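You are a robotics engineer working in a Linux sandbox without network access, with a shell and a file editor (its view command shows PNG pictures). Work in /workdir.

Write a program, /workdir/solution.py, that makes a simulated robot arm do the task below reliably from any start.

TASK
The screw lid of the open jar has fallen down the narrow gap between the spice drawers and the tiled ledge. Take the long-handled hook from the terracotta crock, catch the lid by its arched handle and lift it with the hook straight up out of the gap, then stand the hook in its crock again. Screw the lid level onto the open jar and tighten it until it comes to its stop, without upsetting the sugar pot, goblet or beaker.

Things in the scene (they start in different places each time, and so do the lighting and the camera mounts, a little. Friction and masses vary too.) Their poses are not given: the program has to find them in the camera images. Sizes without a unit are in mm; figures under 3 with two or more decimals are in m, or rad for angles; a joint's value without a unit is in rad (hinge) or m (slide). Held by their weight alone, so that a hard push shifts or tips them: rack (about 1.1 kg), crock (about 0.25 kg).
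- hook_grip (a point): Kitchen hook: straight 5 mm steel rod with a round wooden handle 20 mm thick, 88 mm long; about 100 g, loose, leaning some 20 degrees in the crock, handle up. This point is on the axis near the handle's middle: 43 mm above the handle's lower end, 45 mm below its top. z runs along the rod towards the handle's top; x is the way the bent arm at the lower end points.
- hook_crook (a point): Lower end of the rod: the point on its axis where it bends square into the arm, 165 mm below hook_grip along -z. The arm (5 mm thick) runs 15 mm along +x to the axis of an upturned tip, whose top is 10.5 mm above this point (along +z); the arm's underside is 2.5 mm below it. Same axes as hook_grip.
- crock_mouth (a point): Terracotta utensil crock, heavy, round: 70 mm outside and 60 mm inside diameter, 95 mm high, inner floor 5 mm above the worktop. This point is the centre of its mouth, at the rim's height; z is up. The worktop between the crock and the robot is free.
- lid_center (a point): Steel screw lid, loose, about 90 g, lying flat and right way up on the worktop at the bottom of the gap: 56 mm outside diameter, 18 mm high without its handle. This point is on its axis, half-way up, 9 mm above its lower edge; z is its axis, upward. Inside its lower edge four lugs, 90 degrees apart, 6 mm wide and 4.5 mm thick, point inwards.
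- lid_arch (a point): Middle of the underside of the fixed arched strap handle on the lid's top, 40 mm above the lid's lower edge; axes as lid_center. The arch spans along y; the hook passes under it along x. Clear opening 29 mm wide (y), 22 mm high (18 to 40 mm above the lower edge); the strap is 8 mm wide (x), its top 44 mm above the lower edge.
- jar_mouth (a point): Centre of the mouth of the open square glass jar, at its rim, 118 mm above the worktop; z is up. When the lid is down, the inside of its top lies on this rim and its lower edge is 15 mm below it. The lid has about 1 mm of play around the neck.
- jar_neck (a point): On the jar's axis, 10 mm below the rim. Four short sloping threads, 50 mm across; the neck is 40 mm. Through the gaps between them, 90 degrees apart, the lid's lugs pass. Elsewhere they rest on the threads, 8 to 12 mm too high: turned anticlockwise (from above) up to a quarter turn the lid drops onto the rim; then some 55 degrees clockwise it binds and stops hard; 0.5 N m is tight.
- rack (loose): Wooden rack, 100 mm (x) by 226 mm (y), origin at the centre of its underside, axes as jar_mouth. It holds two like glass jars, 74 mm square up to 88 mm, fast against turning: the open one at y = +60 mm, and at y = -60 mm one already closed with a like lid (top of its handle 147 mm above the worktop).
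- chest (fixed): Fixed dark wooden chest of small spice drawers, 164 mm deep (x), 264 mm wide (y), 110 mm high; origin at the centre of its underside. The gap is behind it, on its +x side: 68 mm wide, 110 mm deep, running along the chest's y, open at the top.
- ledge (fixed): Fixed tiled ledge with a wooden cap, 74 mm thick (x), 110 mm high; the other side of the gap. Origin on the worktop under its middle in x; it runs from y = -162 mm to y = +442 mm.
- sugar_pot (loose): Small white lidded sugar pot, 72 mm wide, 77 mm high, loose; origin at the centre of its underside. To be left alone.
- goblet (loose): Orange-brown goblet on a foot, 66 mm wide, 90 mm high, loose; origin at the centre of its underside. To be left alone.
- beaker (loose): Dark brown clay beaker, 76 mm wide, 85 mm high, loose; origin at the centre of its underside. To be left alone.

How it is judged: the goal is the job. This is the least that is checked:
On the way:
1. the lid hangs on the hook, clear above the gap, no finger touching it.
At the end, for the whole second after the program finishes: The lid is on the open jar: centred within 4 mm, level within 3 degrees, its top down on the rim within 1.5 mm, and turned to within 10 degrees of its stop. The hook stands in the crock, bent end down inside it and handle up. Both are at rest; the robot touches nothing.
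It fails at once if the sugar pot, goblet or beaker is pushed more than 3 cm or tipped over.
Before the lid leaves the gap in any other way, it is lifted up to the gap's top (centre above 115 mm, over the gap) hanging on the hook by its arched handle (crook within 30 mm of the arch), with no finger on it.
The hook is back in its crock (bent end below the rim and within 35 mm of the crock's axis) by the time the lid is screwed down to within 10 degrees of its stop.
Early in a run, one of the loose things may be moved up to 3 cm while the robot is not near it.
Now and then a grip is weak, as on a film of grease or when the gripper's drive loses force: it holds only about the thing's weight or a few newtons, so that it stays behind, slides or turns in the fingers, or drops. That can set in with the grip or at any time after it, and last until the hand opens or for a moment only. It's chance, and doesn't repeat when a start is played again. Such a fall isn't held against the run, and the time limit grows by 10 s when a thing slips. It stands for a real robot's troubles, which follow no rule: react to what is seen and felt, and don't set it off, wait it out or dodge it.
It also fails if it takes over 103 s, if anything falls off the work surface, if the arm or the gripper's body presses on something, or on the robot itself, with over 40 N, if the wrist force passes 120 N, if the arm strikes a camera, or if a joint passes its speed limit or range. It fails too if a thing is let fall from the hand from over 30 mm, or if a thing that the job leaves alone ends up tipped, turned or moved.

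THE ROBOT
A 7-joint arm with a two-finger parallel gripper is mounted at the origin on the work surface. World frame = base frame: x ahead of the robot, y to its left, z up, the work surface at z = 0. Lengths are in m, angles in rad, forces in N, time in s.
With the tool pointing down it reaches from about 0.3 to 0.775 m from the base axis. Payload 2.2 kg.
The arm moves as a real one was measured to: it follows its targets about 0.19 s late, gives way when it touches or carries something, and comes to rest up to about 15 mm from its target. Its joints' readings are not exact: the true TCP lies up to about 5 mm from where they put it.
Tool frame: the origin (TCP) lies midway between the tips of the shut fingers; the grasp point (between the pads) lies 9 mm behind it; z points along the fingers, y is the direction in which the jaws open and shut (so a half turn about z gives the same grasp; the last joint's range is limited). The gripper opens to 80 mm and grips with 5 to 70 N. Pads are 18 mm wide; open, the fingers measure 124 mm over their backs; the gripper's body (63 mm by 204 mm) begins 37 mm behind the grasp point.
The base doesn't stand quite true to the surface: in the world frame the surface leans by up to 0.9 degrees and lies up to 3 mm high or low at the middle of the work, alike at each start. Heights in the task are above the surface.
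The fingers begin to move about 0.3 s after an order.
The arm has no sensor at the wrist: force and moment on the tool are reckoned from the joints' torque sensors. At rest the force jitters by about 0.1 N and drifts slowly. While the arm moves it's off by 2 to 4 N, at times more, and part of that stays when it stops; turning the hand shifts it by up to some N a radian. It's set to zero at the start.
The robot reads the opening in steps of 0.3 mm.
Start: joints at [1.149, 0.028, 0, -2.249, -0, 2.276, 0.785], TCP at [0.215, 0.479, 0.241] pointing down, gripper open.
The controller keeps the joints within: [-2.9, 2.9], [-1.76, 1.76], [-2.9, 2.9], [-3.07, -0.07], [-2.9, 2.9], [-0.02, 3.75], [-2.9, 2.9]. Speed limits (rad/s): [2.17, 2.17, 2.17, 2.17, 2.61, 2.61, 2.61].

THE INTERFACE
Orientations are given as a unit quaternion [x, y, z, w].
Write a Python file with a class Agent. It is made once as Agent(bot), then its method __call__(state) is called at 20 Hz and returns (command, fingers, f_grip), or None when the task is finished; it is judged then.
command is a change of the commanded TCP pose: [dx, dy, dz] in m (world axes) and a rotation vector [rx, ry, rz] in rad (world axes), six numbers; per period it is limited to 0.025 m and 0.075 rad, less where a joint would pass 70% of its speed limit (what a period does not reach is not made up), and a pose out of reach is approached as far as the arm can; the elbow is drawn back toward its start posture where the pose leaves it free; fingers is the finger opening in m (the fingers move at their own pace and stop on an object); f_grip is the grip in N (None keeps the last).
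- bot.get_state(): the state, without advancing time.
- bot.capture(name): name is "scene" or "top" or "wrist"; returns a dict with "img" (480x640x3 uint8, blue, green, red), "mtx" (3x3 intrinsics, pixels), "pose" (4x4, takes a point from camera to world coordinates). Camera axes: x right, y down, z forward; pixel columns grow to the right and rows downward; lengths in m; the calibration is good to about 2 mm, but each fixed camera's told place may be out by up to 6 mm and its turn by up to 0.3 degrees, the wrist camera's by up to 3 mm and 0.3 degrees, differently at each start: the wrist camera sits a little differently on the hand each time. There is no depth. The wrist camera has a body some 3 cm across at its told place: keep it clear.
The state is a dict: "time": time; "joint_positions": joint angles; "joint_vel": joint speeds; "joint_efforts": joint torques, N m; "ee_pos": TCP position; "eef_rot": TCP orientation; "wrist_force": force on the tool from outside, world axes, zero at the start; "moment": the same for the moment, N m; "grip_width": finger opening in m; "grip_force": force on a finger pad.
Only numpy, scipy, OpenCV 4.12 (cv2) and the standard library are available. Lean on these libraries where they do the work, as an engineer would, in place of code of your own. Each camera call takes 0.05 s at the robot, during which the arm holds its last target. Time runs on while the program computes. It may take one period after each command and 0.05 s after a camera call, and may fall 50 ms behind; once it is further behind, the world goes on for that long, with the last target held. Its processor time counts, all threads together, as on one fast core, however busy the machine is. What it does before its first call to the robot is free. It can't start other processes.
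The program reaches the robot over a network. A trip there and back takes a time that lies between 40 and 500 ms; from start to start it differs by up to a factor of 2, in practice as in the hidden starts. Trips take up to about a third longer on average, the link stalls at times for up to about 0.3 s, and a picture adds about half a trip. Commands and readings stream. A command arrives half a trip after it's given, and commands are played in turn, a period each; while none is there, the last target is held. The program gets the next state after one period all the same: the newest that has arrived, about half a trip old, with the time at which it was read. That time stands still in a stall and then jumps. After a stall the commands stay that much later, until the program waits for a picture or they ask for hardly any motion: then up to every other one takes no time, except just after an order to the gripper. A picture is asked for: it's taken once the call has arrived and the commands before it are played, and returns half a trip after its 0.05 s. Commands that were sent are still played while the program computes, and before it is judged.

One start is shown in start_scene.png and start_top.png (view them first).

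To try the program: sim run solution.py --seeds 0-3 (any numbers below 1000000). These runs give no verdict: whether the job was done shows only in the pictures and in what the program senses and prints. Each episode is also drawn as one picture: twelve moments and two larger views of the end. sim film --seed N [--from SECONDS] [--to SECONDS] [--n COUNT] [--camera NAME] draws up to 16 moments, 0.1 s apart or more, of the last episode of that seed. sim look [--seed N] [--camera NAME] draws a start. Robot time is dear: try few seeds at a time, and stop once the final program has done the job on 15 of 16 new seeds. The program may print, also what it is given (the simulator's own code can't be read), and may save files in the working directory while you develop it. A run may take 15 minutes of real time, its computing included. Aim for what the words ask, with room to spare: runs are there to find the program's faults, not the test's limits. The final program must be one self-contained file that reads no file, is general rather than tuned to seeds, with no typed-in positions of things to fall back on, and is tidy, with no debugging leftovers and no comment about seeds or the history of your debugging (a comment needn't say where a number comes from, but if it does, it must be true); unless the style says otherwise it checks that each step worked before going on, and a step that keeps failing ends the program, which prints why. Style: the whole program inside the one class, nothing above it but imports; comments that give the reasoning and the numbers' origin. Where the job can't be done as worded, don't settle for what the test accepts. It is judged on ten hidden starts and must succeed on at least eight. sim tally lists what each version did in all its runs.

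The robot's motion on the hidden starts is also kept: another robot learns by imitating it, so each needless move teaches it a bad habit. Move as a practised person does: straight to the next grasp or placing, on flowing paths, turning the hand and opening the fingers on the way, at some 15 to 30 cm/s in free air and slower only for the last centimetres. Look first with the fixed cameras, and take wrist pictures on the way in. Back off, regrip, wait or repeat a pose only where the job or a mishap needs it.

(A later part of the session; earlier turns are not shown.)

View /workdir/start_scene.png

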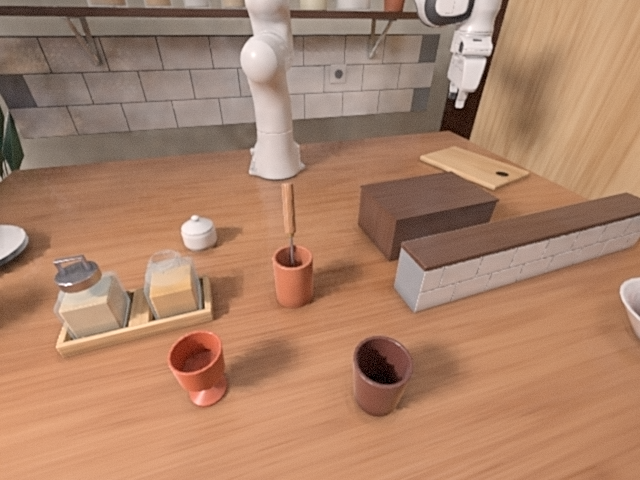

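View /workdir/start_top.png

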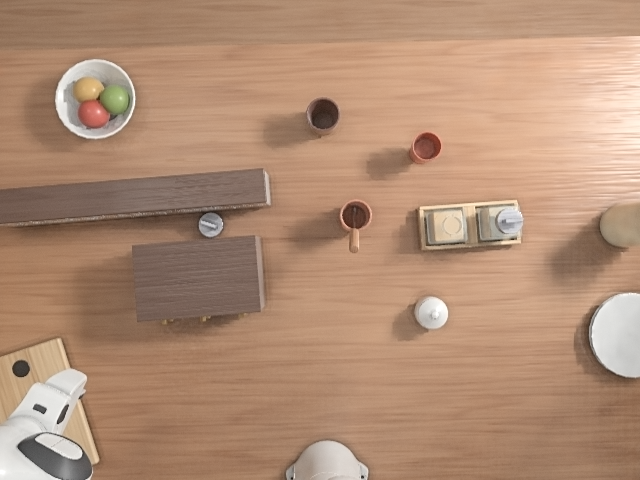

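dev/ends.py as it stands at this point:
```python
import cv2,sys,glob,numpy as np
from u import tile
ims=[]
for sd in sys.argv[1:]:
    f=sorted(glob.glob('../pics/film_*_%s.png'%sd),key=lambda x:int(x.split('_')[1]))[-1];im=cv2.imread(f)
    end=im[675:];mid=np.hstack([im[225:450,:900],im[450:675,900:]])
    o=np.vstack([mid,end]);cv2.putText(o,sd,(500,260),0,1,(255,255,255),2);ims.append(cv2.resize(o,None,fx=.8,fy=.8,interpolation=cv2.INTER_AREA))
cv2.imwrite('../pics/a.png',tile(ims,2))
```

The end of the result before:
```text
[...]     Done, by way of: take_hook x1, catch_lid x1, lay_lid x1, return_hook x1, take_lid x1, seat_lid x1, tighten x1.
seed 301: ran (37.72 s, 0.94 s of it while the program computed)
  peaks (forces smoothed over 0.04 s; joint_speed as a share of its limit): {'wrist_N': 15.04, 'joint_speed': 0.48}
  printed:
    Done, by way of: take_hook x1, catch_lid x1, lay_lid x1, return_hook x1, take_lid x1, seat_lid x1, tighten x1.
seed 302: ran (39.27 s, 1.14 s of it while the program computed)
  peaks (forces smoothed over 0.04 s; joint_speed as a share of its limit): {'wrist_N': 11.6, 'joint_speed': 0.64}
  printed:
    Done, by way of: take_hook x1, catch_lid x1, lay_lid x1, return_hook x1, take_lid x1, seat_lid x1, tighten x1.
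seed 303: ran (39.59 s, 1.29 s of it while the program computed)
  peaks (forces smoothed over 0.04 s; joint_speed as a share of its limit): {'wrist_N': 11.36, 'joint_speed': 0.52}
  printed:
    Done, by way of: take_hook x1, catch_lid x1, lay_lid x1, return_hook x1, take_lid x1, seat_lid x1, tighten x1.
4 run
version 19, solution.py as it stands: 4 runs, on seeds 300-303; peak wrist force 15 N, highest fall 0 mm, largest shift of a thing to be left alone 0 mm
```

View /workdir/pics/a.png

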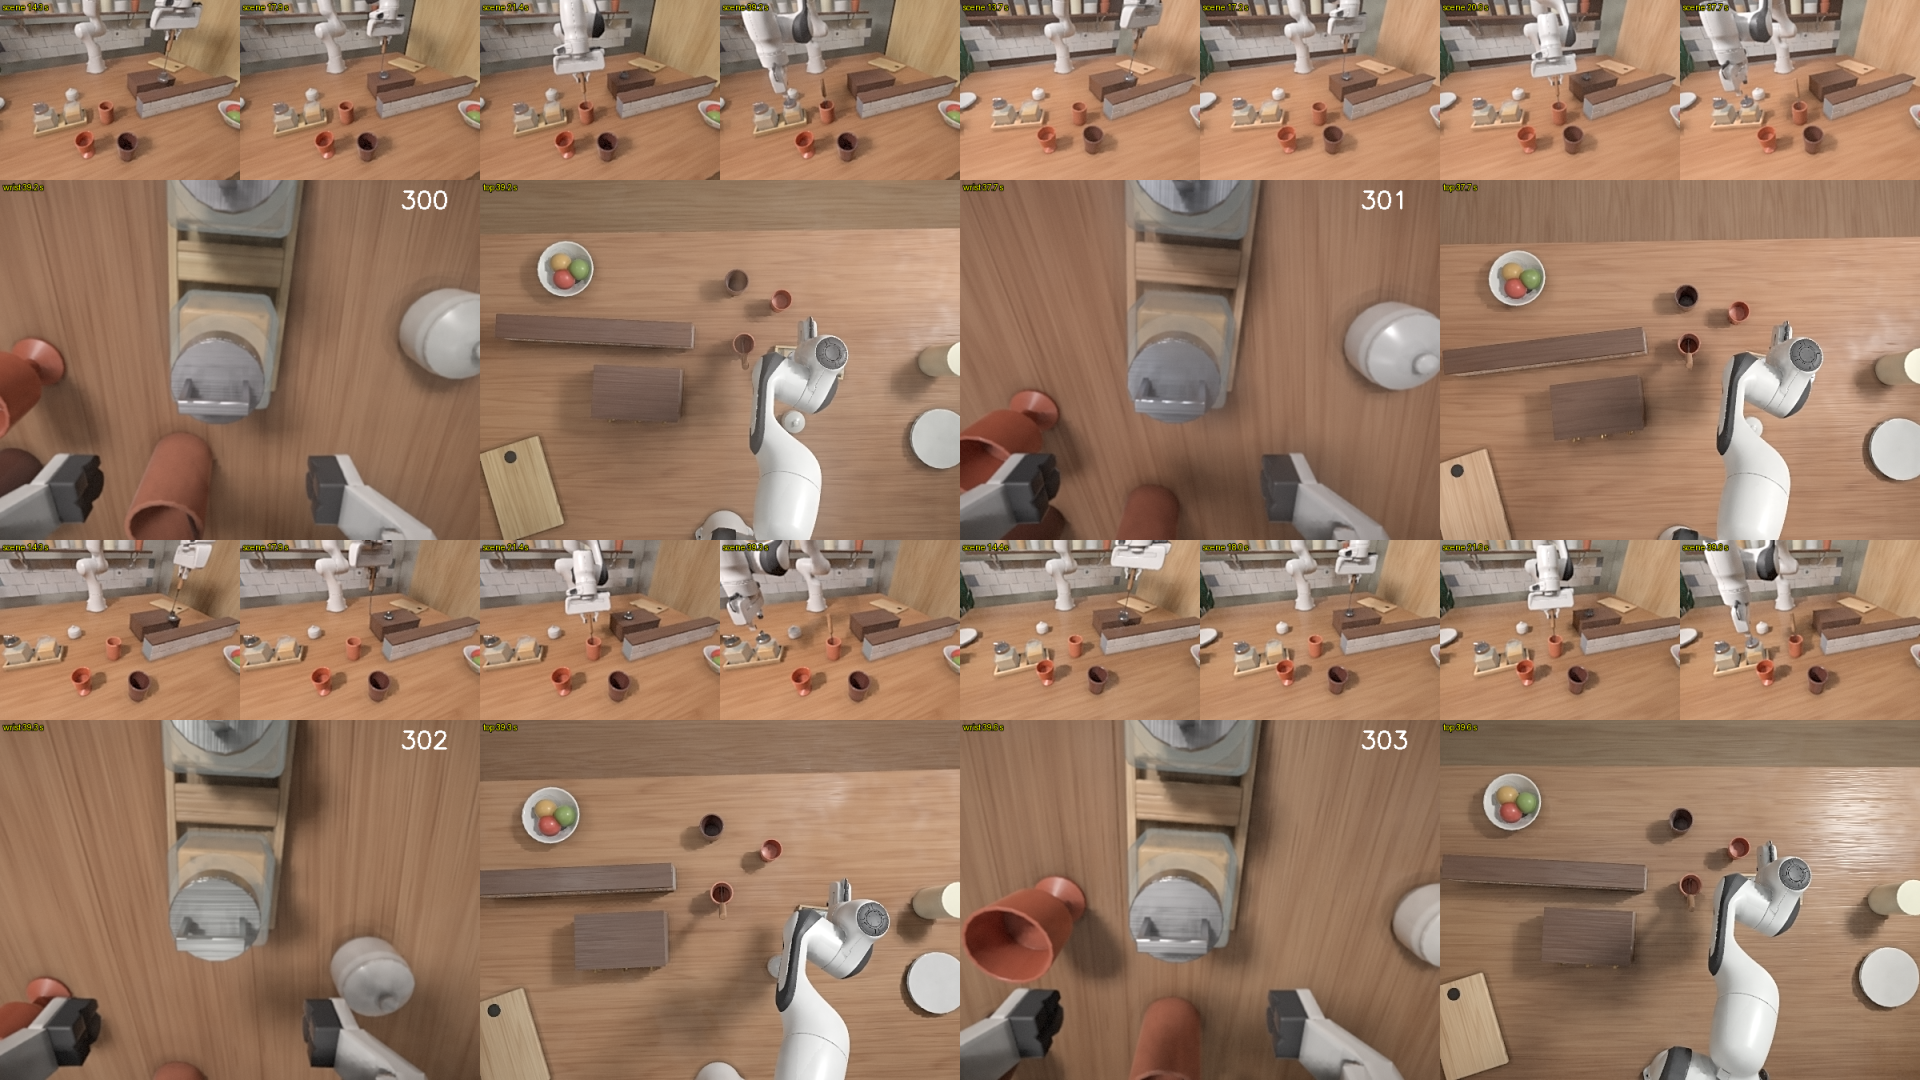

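```bash
cd /workdir && sim run solution.py --seeds 304-307 | tee -a final2.log | grep -v drawn; cd dev; python3 ends.py 304 305 306 307; cd ..; sim tally | tail -1
```

View /workdir/pics/a.png

```text
seed 304: ran (40.32 s, 1.12 s of it while the program computed)
  peaks (forces smoothed over 0.04 s; joint_speed as a share of its limit): {'wrist_N': 11.16, 'joint_speed': 0.64}
  printed:
    The grip has weakened at 7.9 s.
    Done, by way of: take_hook x1, catch_lid x1, lay_lid x1, return_hook x1, take_lid x1, seat_lid x1, tighten x1.
seed 305: ran (40.01 s, 1.05 s of it while the program computed)
  peaks (forces smoothed over 0.04 s; joint_speed as a share of its limit): {'wrist_N': 12.75, 'joint_speed': 0.52}
  printed:
    Done, by way of: take_hook x1, catch_lid x1, lay_lid x1, return_hook x1, take_lid x1, seat_lid x1, tighten x1.
seed 306: ran (42.76 s, 1.03 s of it while the program computed)
  peaks (forces smoothed over 0.04 s; joint_speed as a share of its limit): {'wrist_N': 10.17, 'joint_speed': 0.5}
  printed:
    The grip has weakened at 5.5 s.
    Done, by way of: take_hook x2, catch_lid x2, lay_lid x1, return_hook x1, take_lid x1, seat_lid x1, tighten x1.
seed 307: ran (39.43 s, 0.9 s of it while the program computed)
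  peaks (forces smoothed over 0.04 s; joint_speed as a share of its limit): {'wrist_N': 12.64, 'joint_speed': 0.51}
  printed:
    Done, by way of: take_hook x1, catch_lid x1, lay_lid x1, return_hook x1, take_lid x1, seat_lid x1, tighten x1.
4 run
version 19, solution.py as it stands: 8 runs, on seeds 300-307; peak wrist force 15 N, highest fall 0 mm, largest shift of a thing to be left alone 0 mm
```

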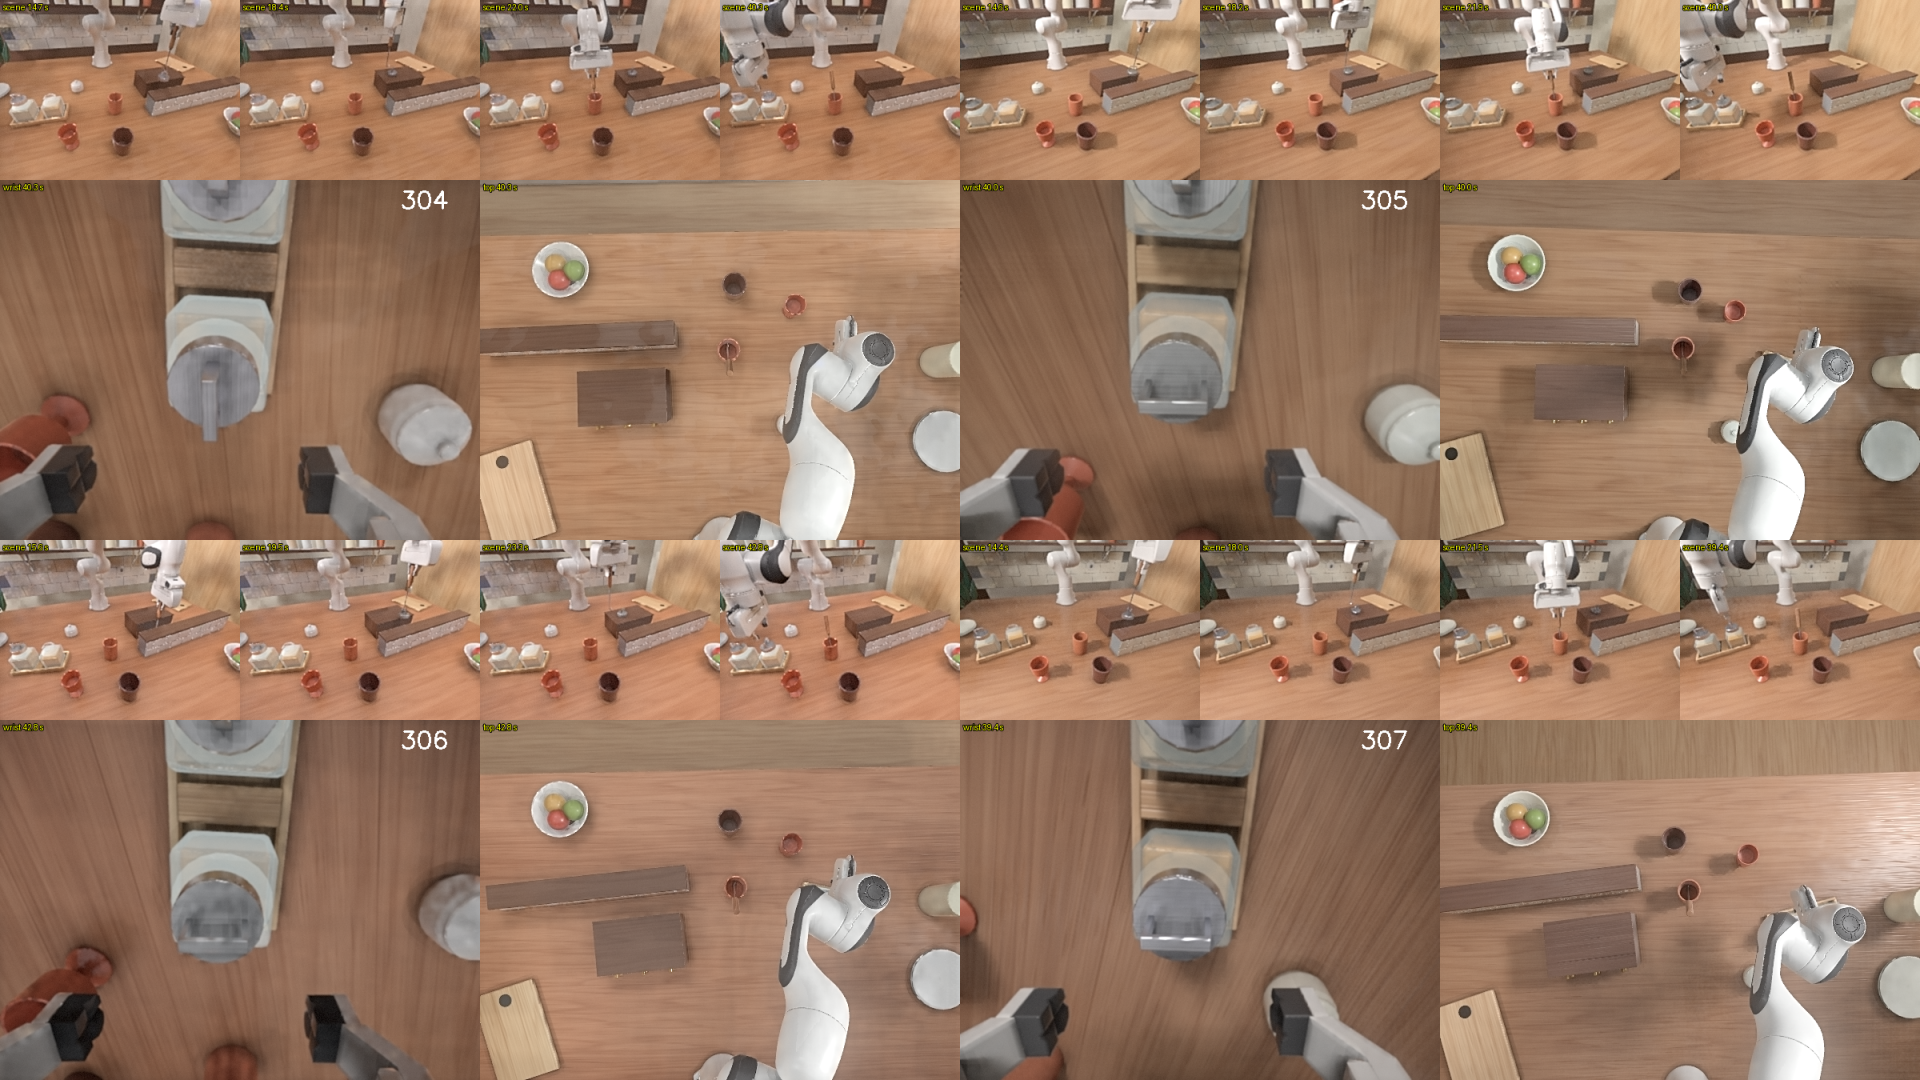

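```bash
cd /workdir && sim run solution.py --seeds 308-311 | tee -a final2.log | grep -v drawn; cd dev; python3 ends.py 308 309 310 311; cd ..; sim tally | tail -1
```

View /workdir/pics/a.png

```text
seed 308: ran (37.96 s, 1.19 s of it while the program computed)
  peaks (forces smoothed over 0.04 s; joint_speed as a share of its limit): {'wrist_N': 12.71, 'joint_speed': 0.67}
  printed:
    The grip has weakened at 7.2 s.
    Done, by way of: take_hook x1, catch_lid x1, lay_lid x1, return_hook x1, take_lid x1, seat_lid x1, tighten x1.
seed 309: ran (47.94 s, 1.11 s of it while the program computed)
  peaks (forces smoothed over 0.04 s; joint_speed as a share of its limit): {'wrist_N': 10.44, 'joint_speed': 0.53}
  printed:
    The grip has weakened at 7.4 s.
    Done, by way of: take_hook x2, catch_lid x2, return_hook x2, lay_lid x1, take_lid x1, seat_lid x1, tighten x1.
seed 310: ran (39.08 s, 1.07 s of it while the program computed)
  peaks (forces smoothed over 0.04 s; joint_speed as a share of its limit): {'wrist_N': 11.44, 'joint_speed': 0.62}
  printed:
    Done, by way of: take_hook x1, catch_lid x1, lay_lid x1, return_hook x1, take_lid x1, seat_lid x1, tighten x1.
seed 311: ran (44.26 s, 1.2 s of it while the program computed)
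  peaks (forces smoothed over 0.04 s; joint_speed as a share of its limit): {'wrist_N': 16.02, 'joint_speed': 0.53}
  printed:
    The grip has weakened at 5.4 s.
    Done, by way of: take_hook x2, catch_lid x2, lay_lid x1, return_hook x1, take_lid x1, seat_lid x1, tighten x1.
4 run
version 19, solution.py as it stands: 12 runs, on seeds 300-311; peak wrist force 16 N, highest fall 0 mm, largest shift of a thing to be left alone 0 mm
```

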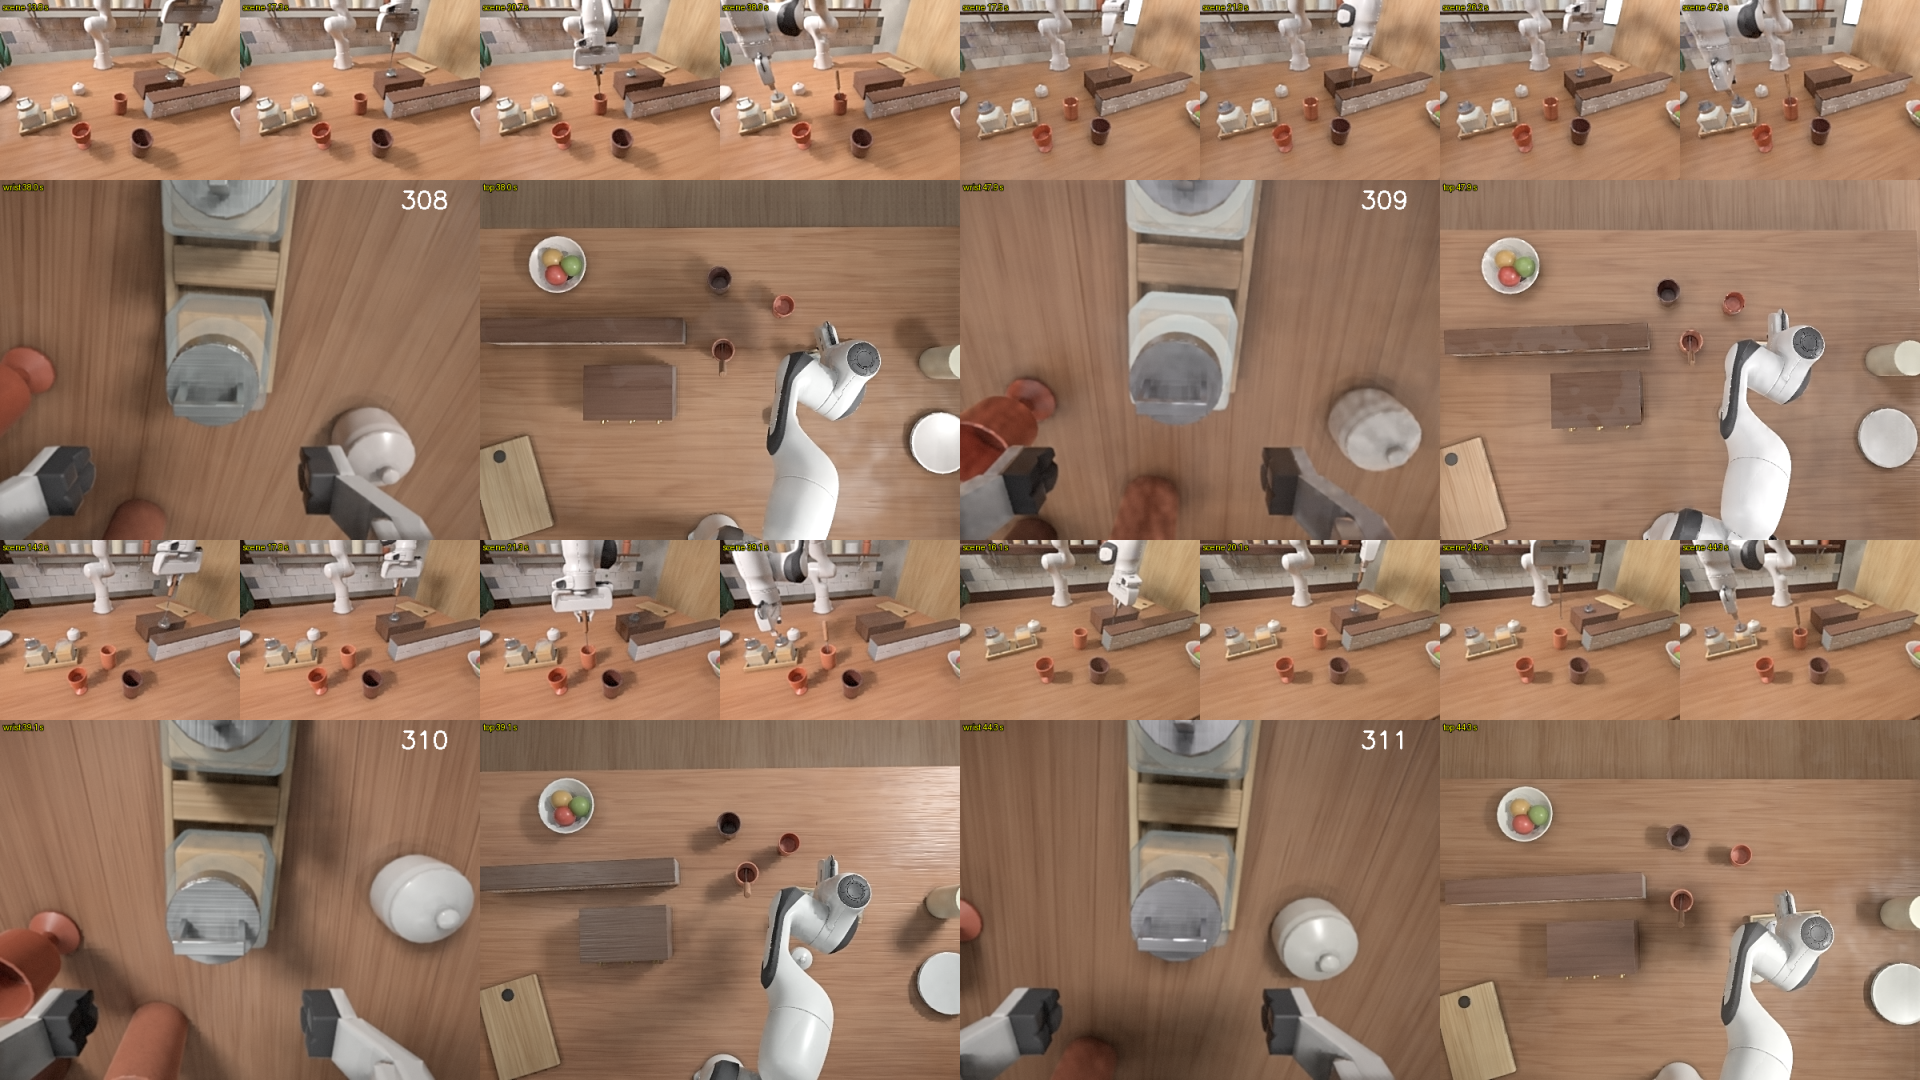

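```bash
cd /workdir && sim run solution.py --seeds 312-315 | tee -a final2.log | grep -v drawn; cd dev; python3 ends.py 312 313 314 315; cd ..; sim tally; md5sum solution.py; sim film --seed 312 --from 9.5 --to 17.5 --n 12 --camera wrist
```

View /workdir/pics/a.png

```text
seed 312: ran (40.18 s, 0.96 s of it while the program computed)
  peaks (forces smoothed over 0.04 s; joint_speed as a share of its limit): {'wrist_N': 11.13, 'joint_speed': 0.53}
  printed:
    Done, by way of: take_hook x1, catch_lid x1, lay_lid x1, return_hook x1, take_lid x1, seat_lid x1, tighten x1.
seed 313: ran (52.23 s, 0.85 s of it while the program computed)
  peaks (forces smoothed over 0.04 s; joint_speed as a share of its limit): {'wrist_N': 13.54, 'joint_speed': 0.53}
  printed:
    The grip has weakened at 27.8 s.
    The grip has weakened at 38.4 s.
    Done, by way of: take_hook x1, catch_lid x1, lay_lid x1, return_hook x1, take_lid x3, seat_lid x1, tighten x3.
seed 314: ran (37.74 s, 0.93 s of it while the program computed)
  peaks (forces smoothed over 0.04 s; joint_speed as a share of its limit): {'wrist_N': 11.93, 'joint_speed': 0.53}
  printed:
    Done, by way of: take_hook x1, catch_lid x1, lay_lid x1, return_hook x1, take_lid x1, seat_lid x1, tighten x1.
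seed 315: ran (38.73 s, 0.72 s of it while the program computed)
  peaks (forces smoothed over 0.04 s; joint_speed as a share of its limit): {'wrist_N': 11.04, 'joint_speed': 0.48}
  printed:
    Done, by way of: take_hook x1, catch_lid x1, lay_lid x1, return_hook x1, take_lid x1, seat_lid x1, tighten x1.
4 run
versions 1-7: 90 runs
version 8, dev/dbg.py: 8 runs, on seeds 6-13; peak wrist force 14 N, highest fall 201 mm, largest shift of a thing to be left alone 0 mm
version 9, dev/dbg.py: 3 runs, on seeds 14-16; peak wrist force 13 N, highest fall 0 mm, largest shift of a thing to be left alone 0 mm
version 10, dev/dbg.py: 2 runs, on seeds 14-15; peak wrist force 48 N, highest fall 0 mm, largest shift of a thing to be left alone 0 mm
version 11, dev/dbg.py: 4 runs, on seeds 10-13; peak wrist force 13 N, highest fall 274 mm, largest shift of a thing to be left alone 0 mm
version 12, dev/dbg.py: 4 runs, on seeds 6-9; peak wrist force 16 N, highest fall 111 mm, largest shift of a thing to be left alone 0 mm
version 13, dev/dbg.py: 4 runs, on seeds 6-9; peak wrist force 14 N, highest fall 200 mm, largest shift of a thing to be left alone 13 mm
version 14, dev/dbg.py: 3 runs, on seeds 17-19; peak wrist force 14 N, highest fall 3 mm, largest shift of a thing to be left alone 0 mm
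version 15, dev/dbg.py: 3 runs, on seeds 0-2; peak wrist force 15 N, highest fall 0 mm, largest shift of a thing to be left alone 0 mm
version 16, solution.py: 12 runs, on seeds 100-111; peak wrist force 14 N, highest fall 0 mm, largest shift of a thing to be left alone 0 mm
version 17, dev/dbg.py: 1 runs, on seeds 108; peak wrist force 5 N, highest fall 0 mm, largest shift of a thing to be left alone 0 mm
version 18, dev/dbg.py: 4 runs, on seeds 205,226,229,239; peak wrist force 13 N, highest fall 0 mm, largest shift of a thing to be left alone 0 mm
version 19, solution.py as it stands: 16 runs, on seeds 300-315; peak wrist force 16 N, highest fall 0 mm, largest shift of a thing to be left alone 0 mm
5eff171406bb51b3fafb1160a2c03f4b  solution.py
picture: /workdir/pics/part_2_312.png
```

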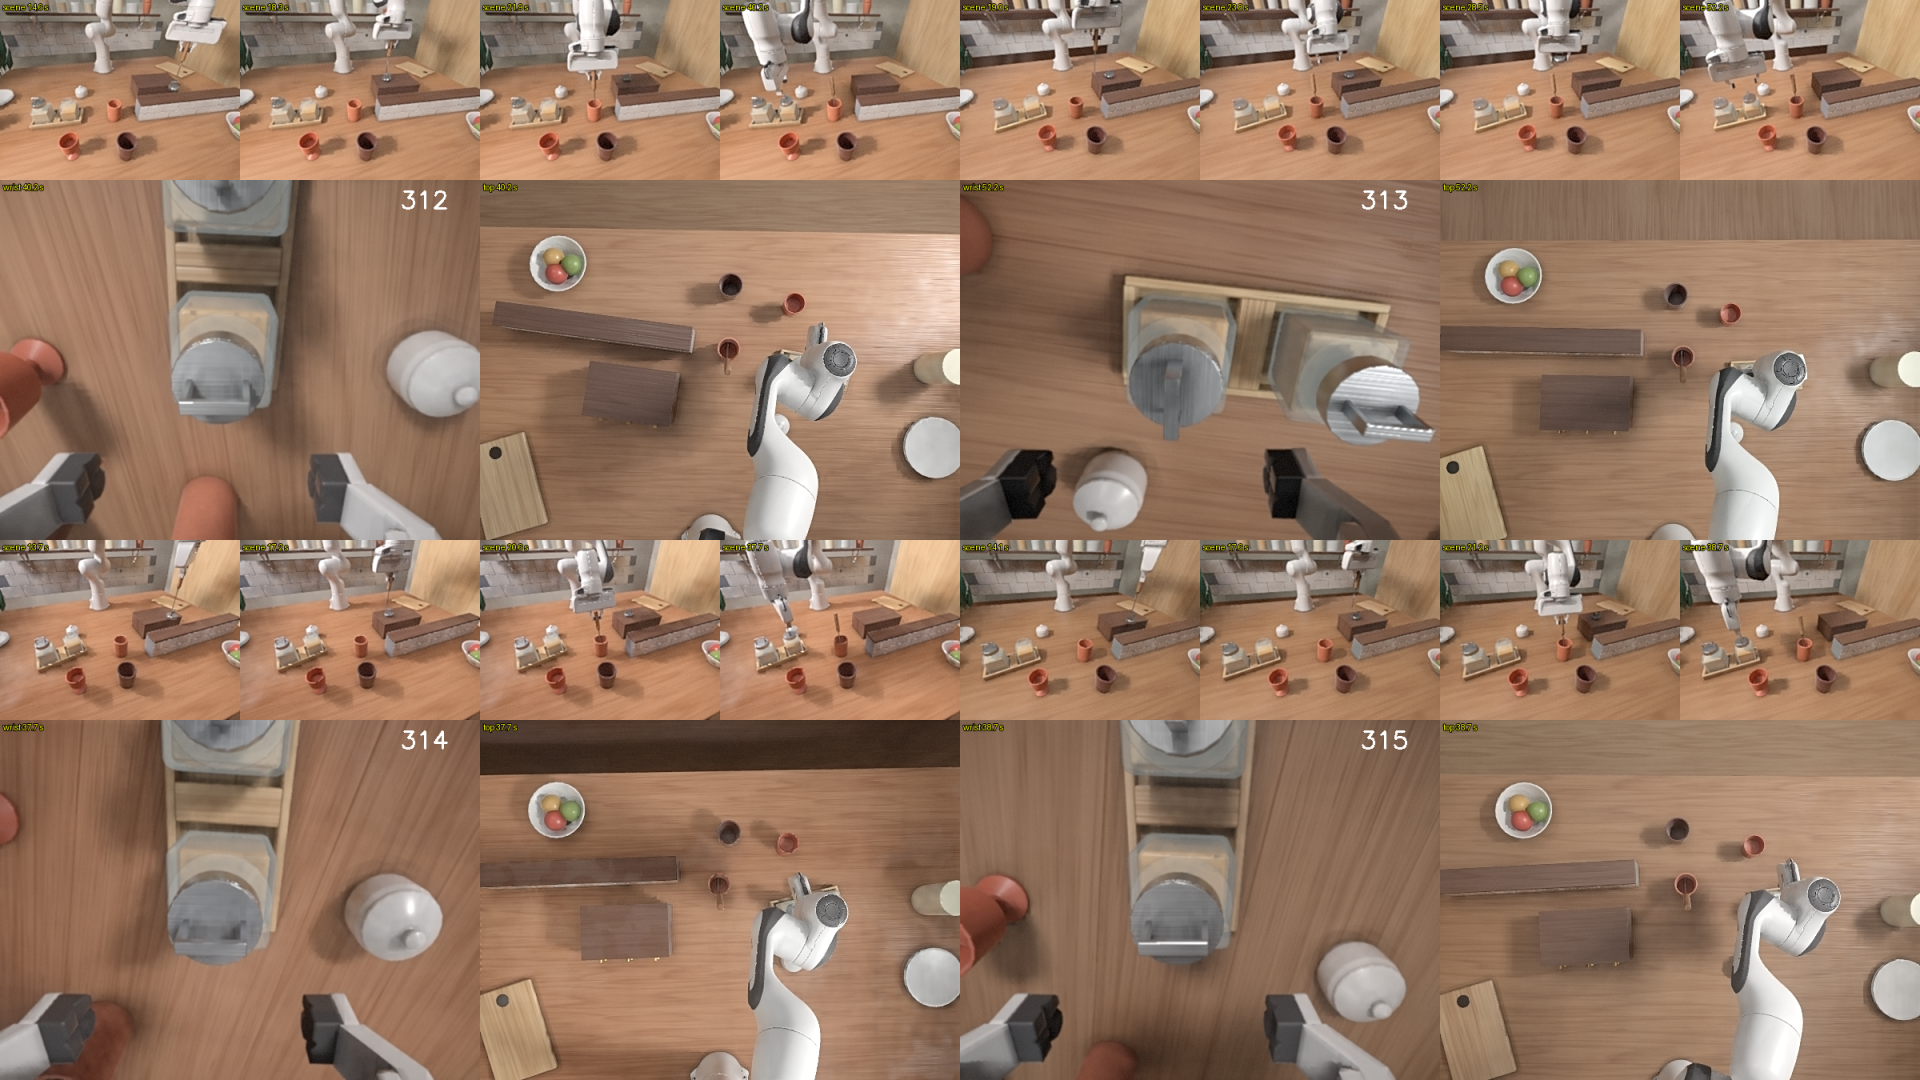

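View /workdir/pics/part_2_312.png

```bash
cd /workdir && cp $(ls -t pics/film_*_313.png | head -1) pics/b.png; grep -c "Done" final2.log; grep -oE "ran \([0-9.]+" final2.log | sort | sed -n '1p;$p'; grep -oE "joint_speed': [0-9.]+" final2.log | sort | tail -1; grep -niE "seed|debug|todo|open\(|pickle" solution.py; wc -l solution.py
```

View /workdir/pics/b.png

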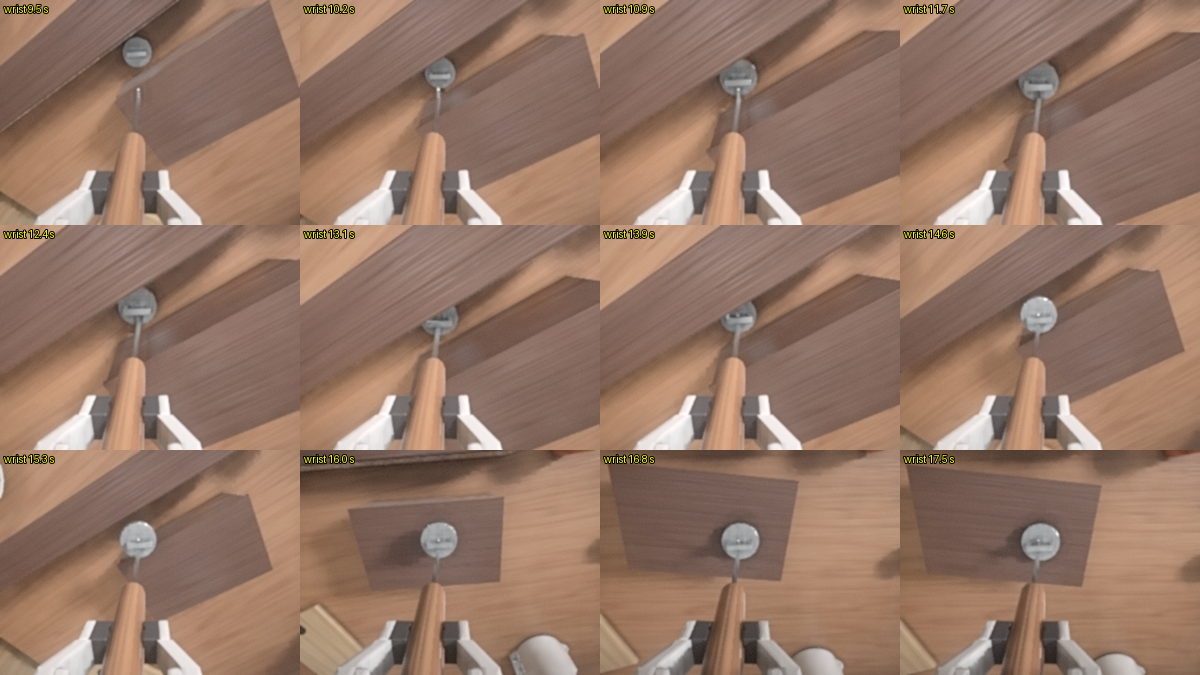

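```text
16
ran (37.72
ran (52.23
joint_speed': 0.67
1052 solution.py
```

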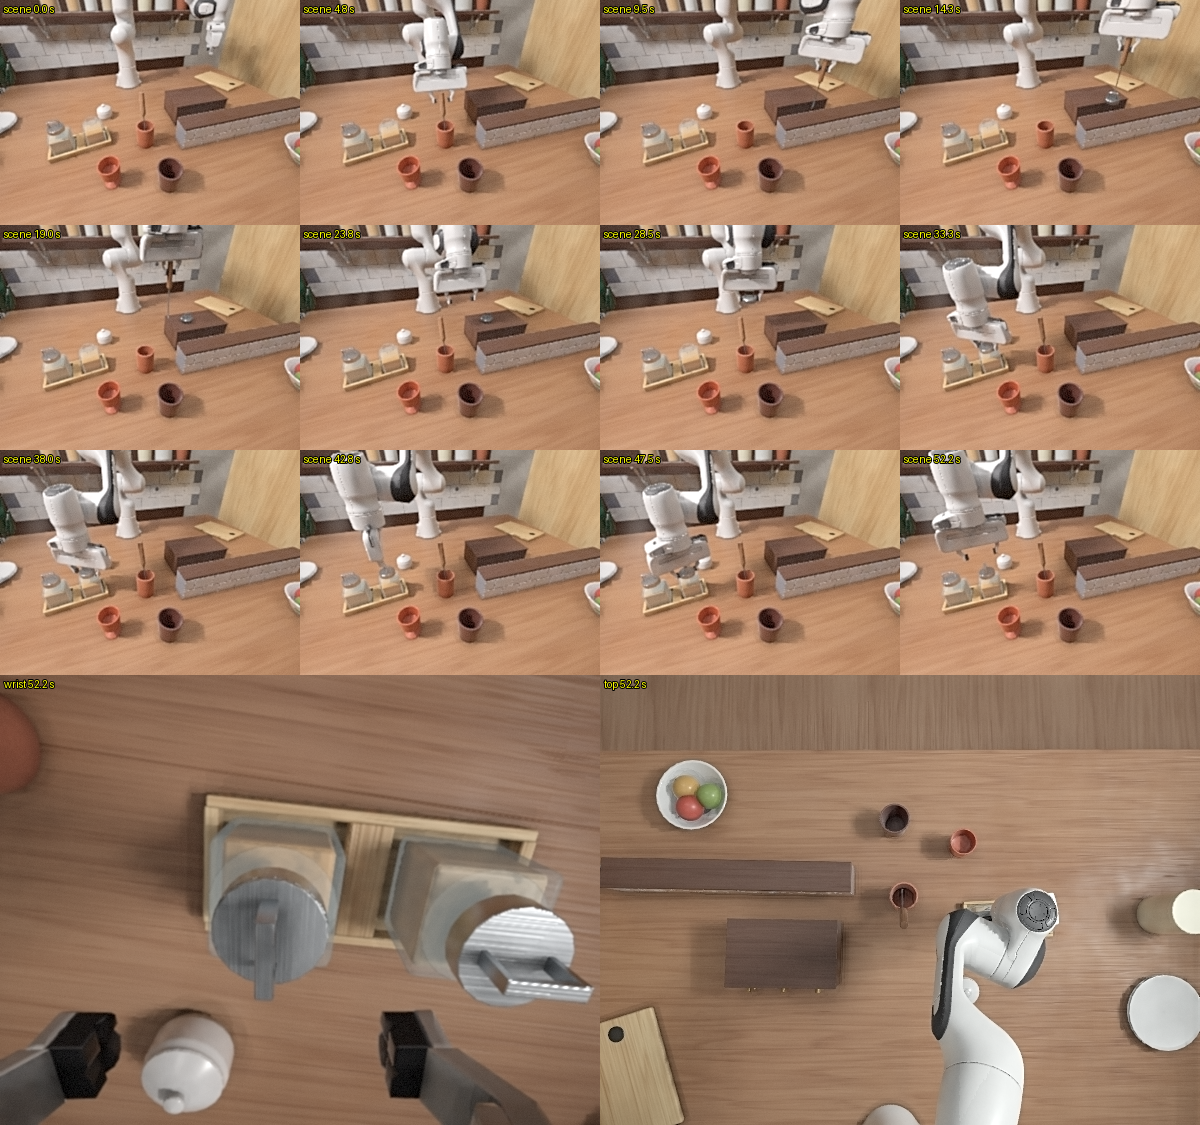

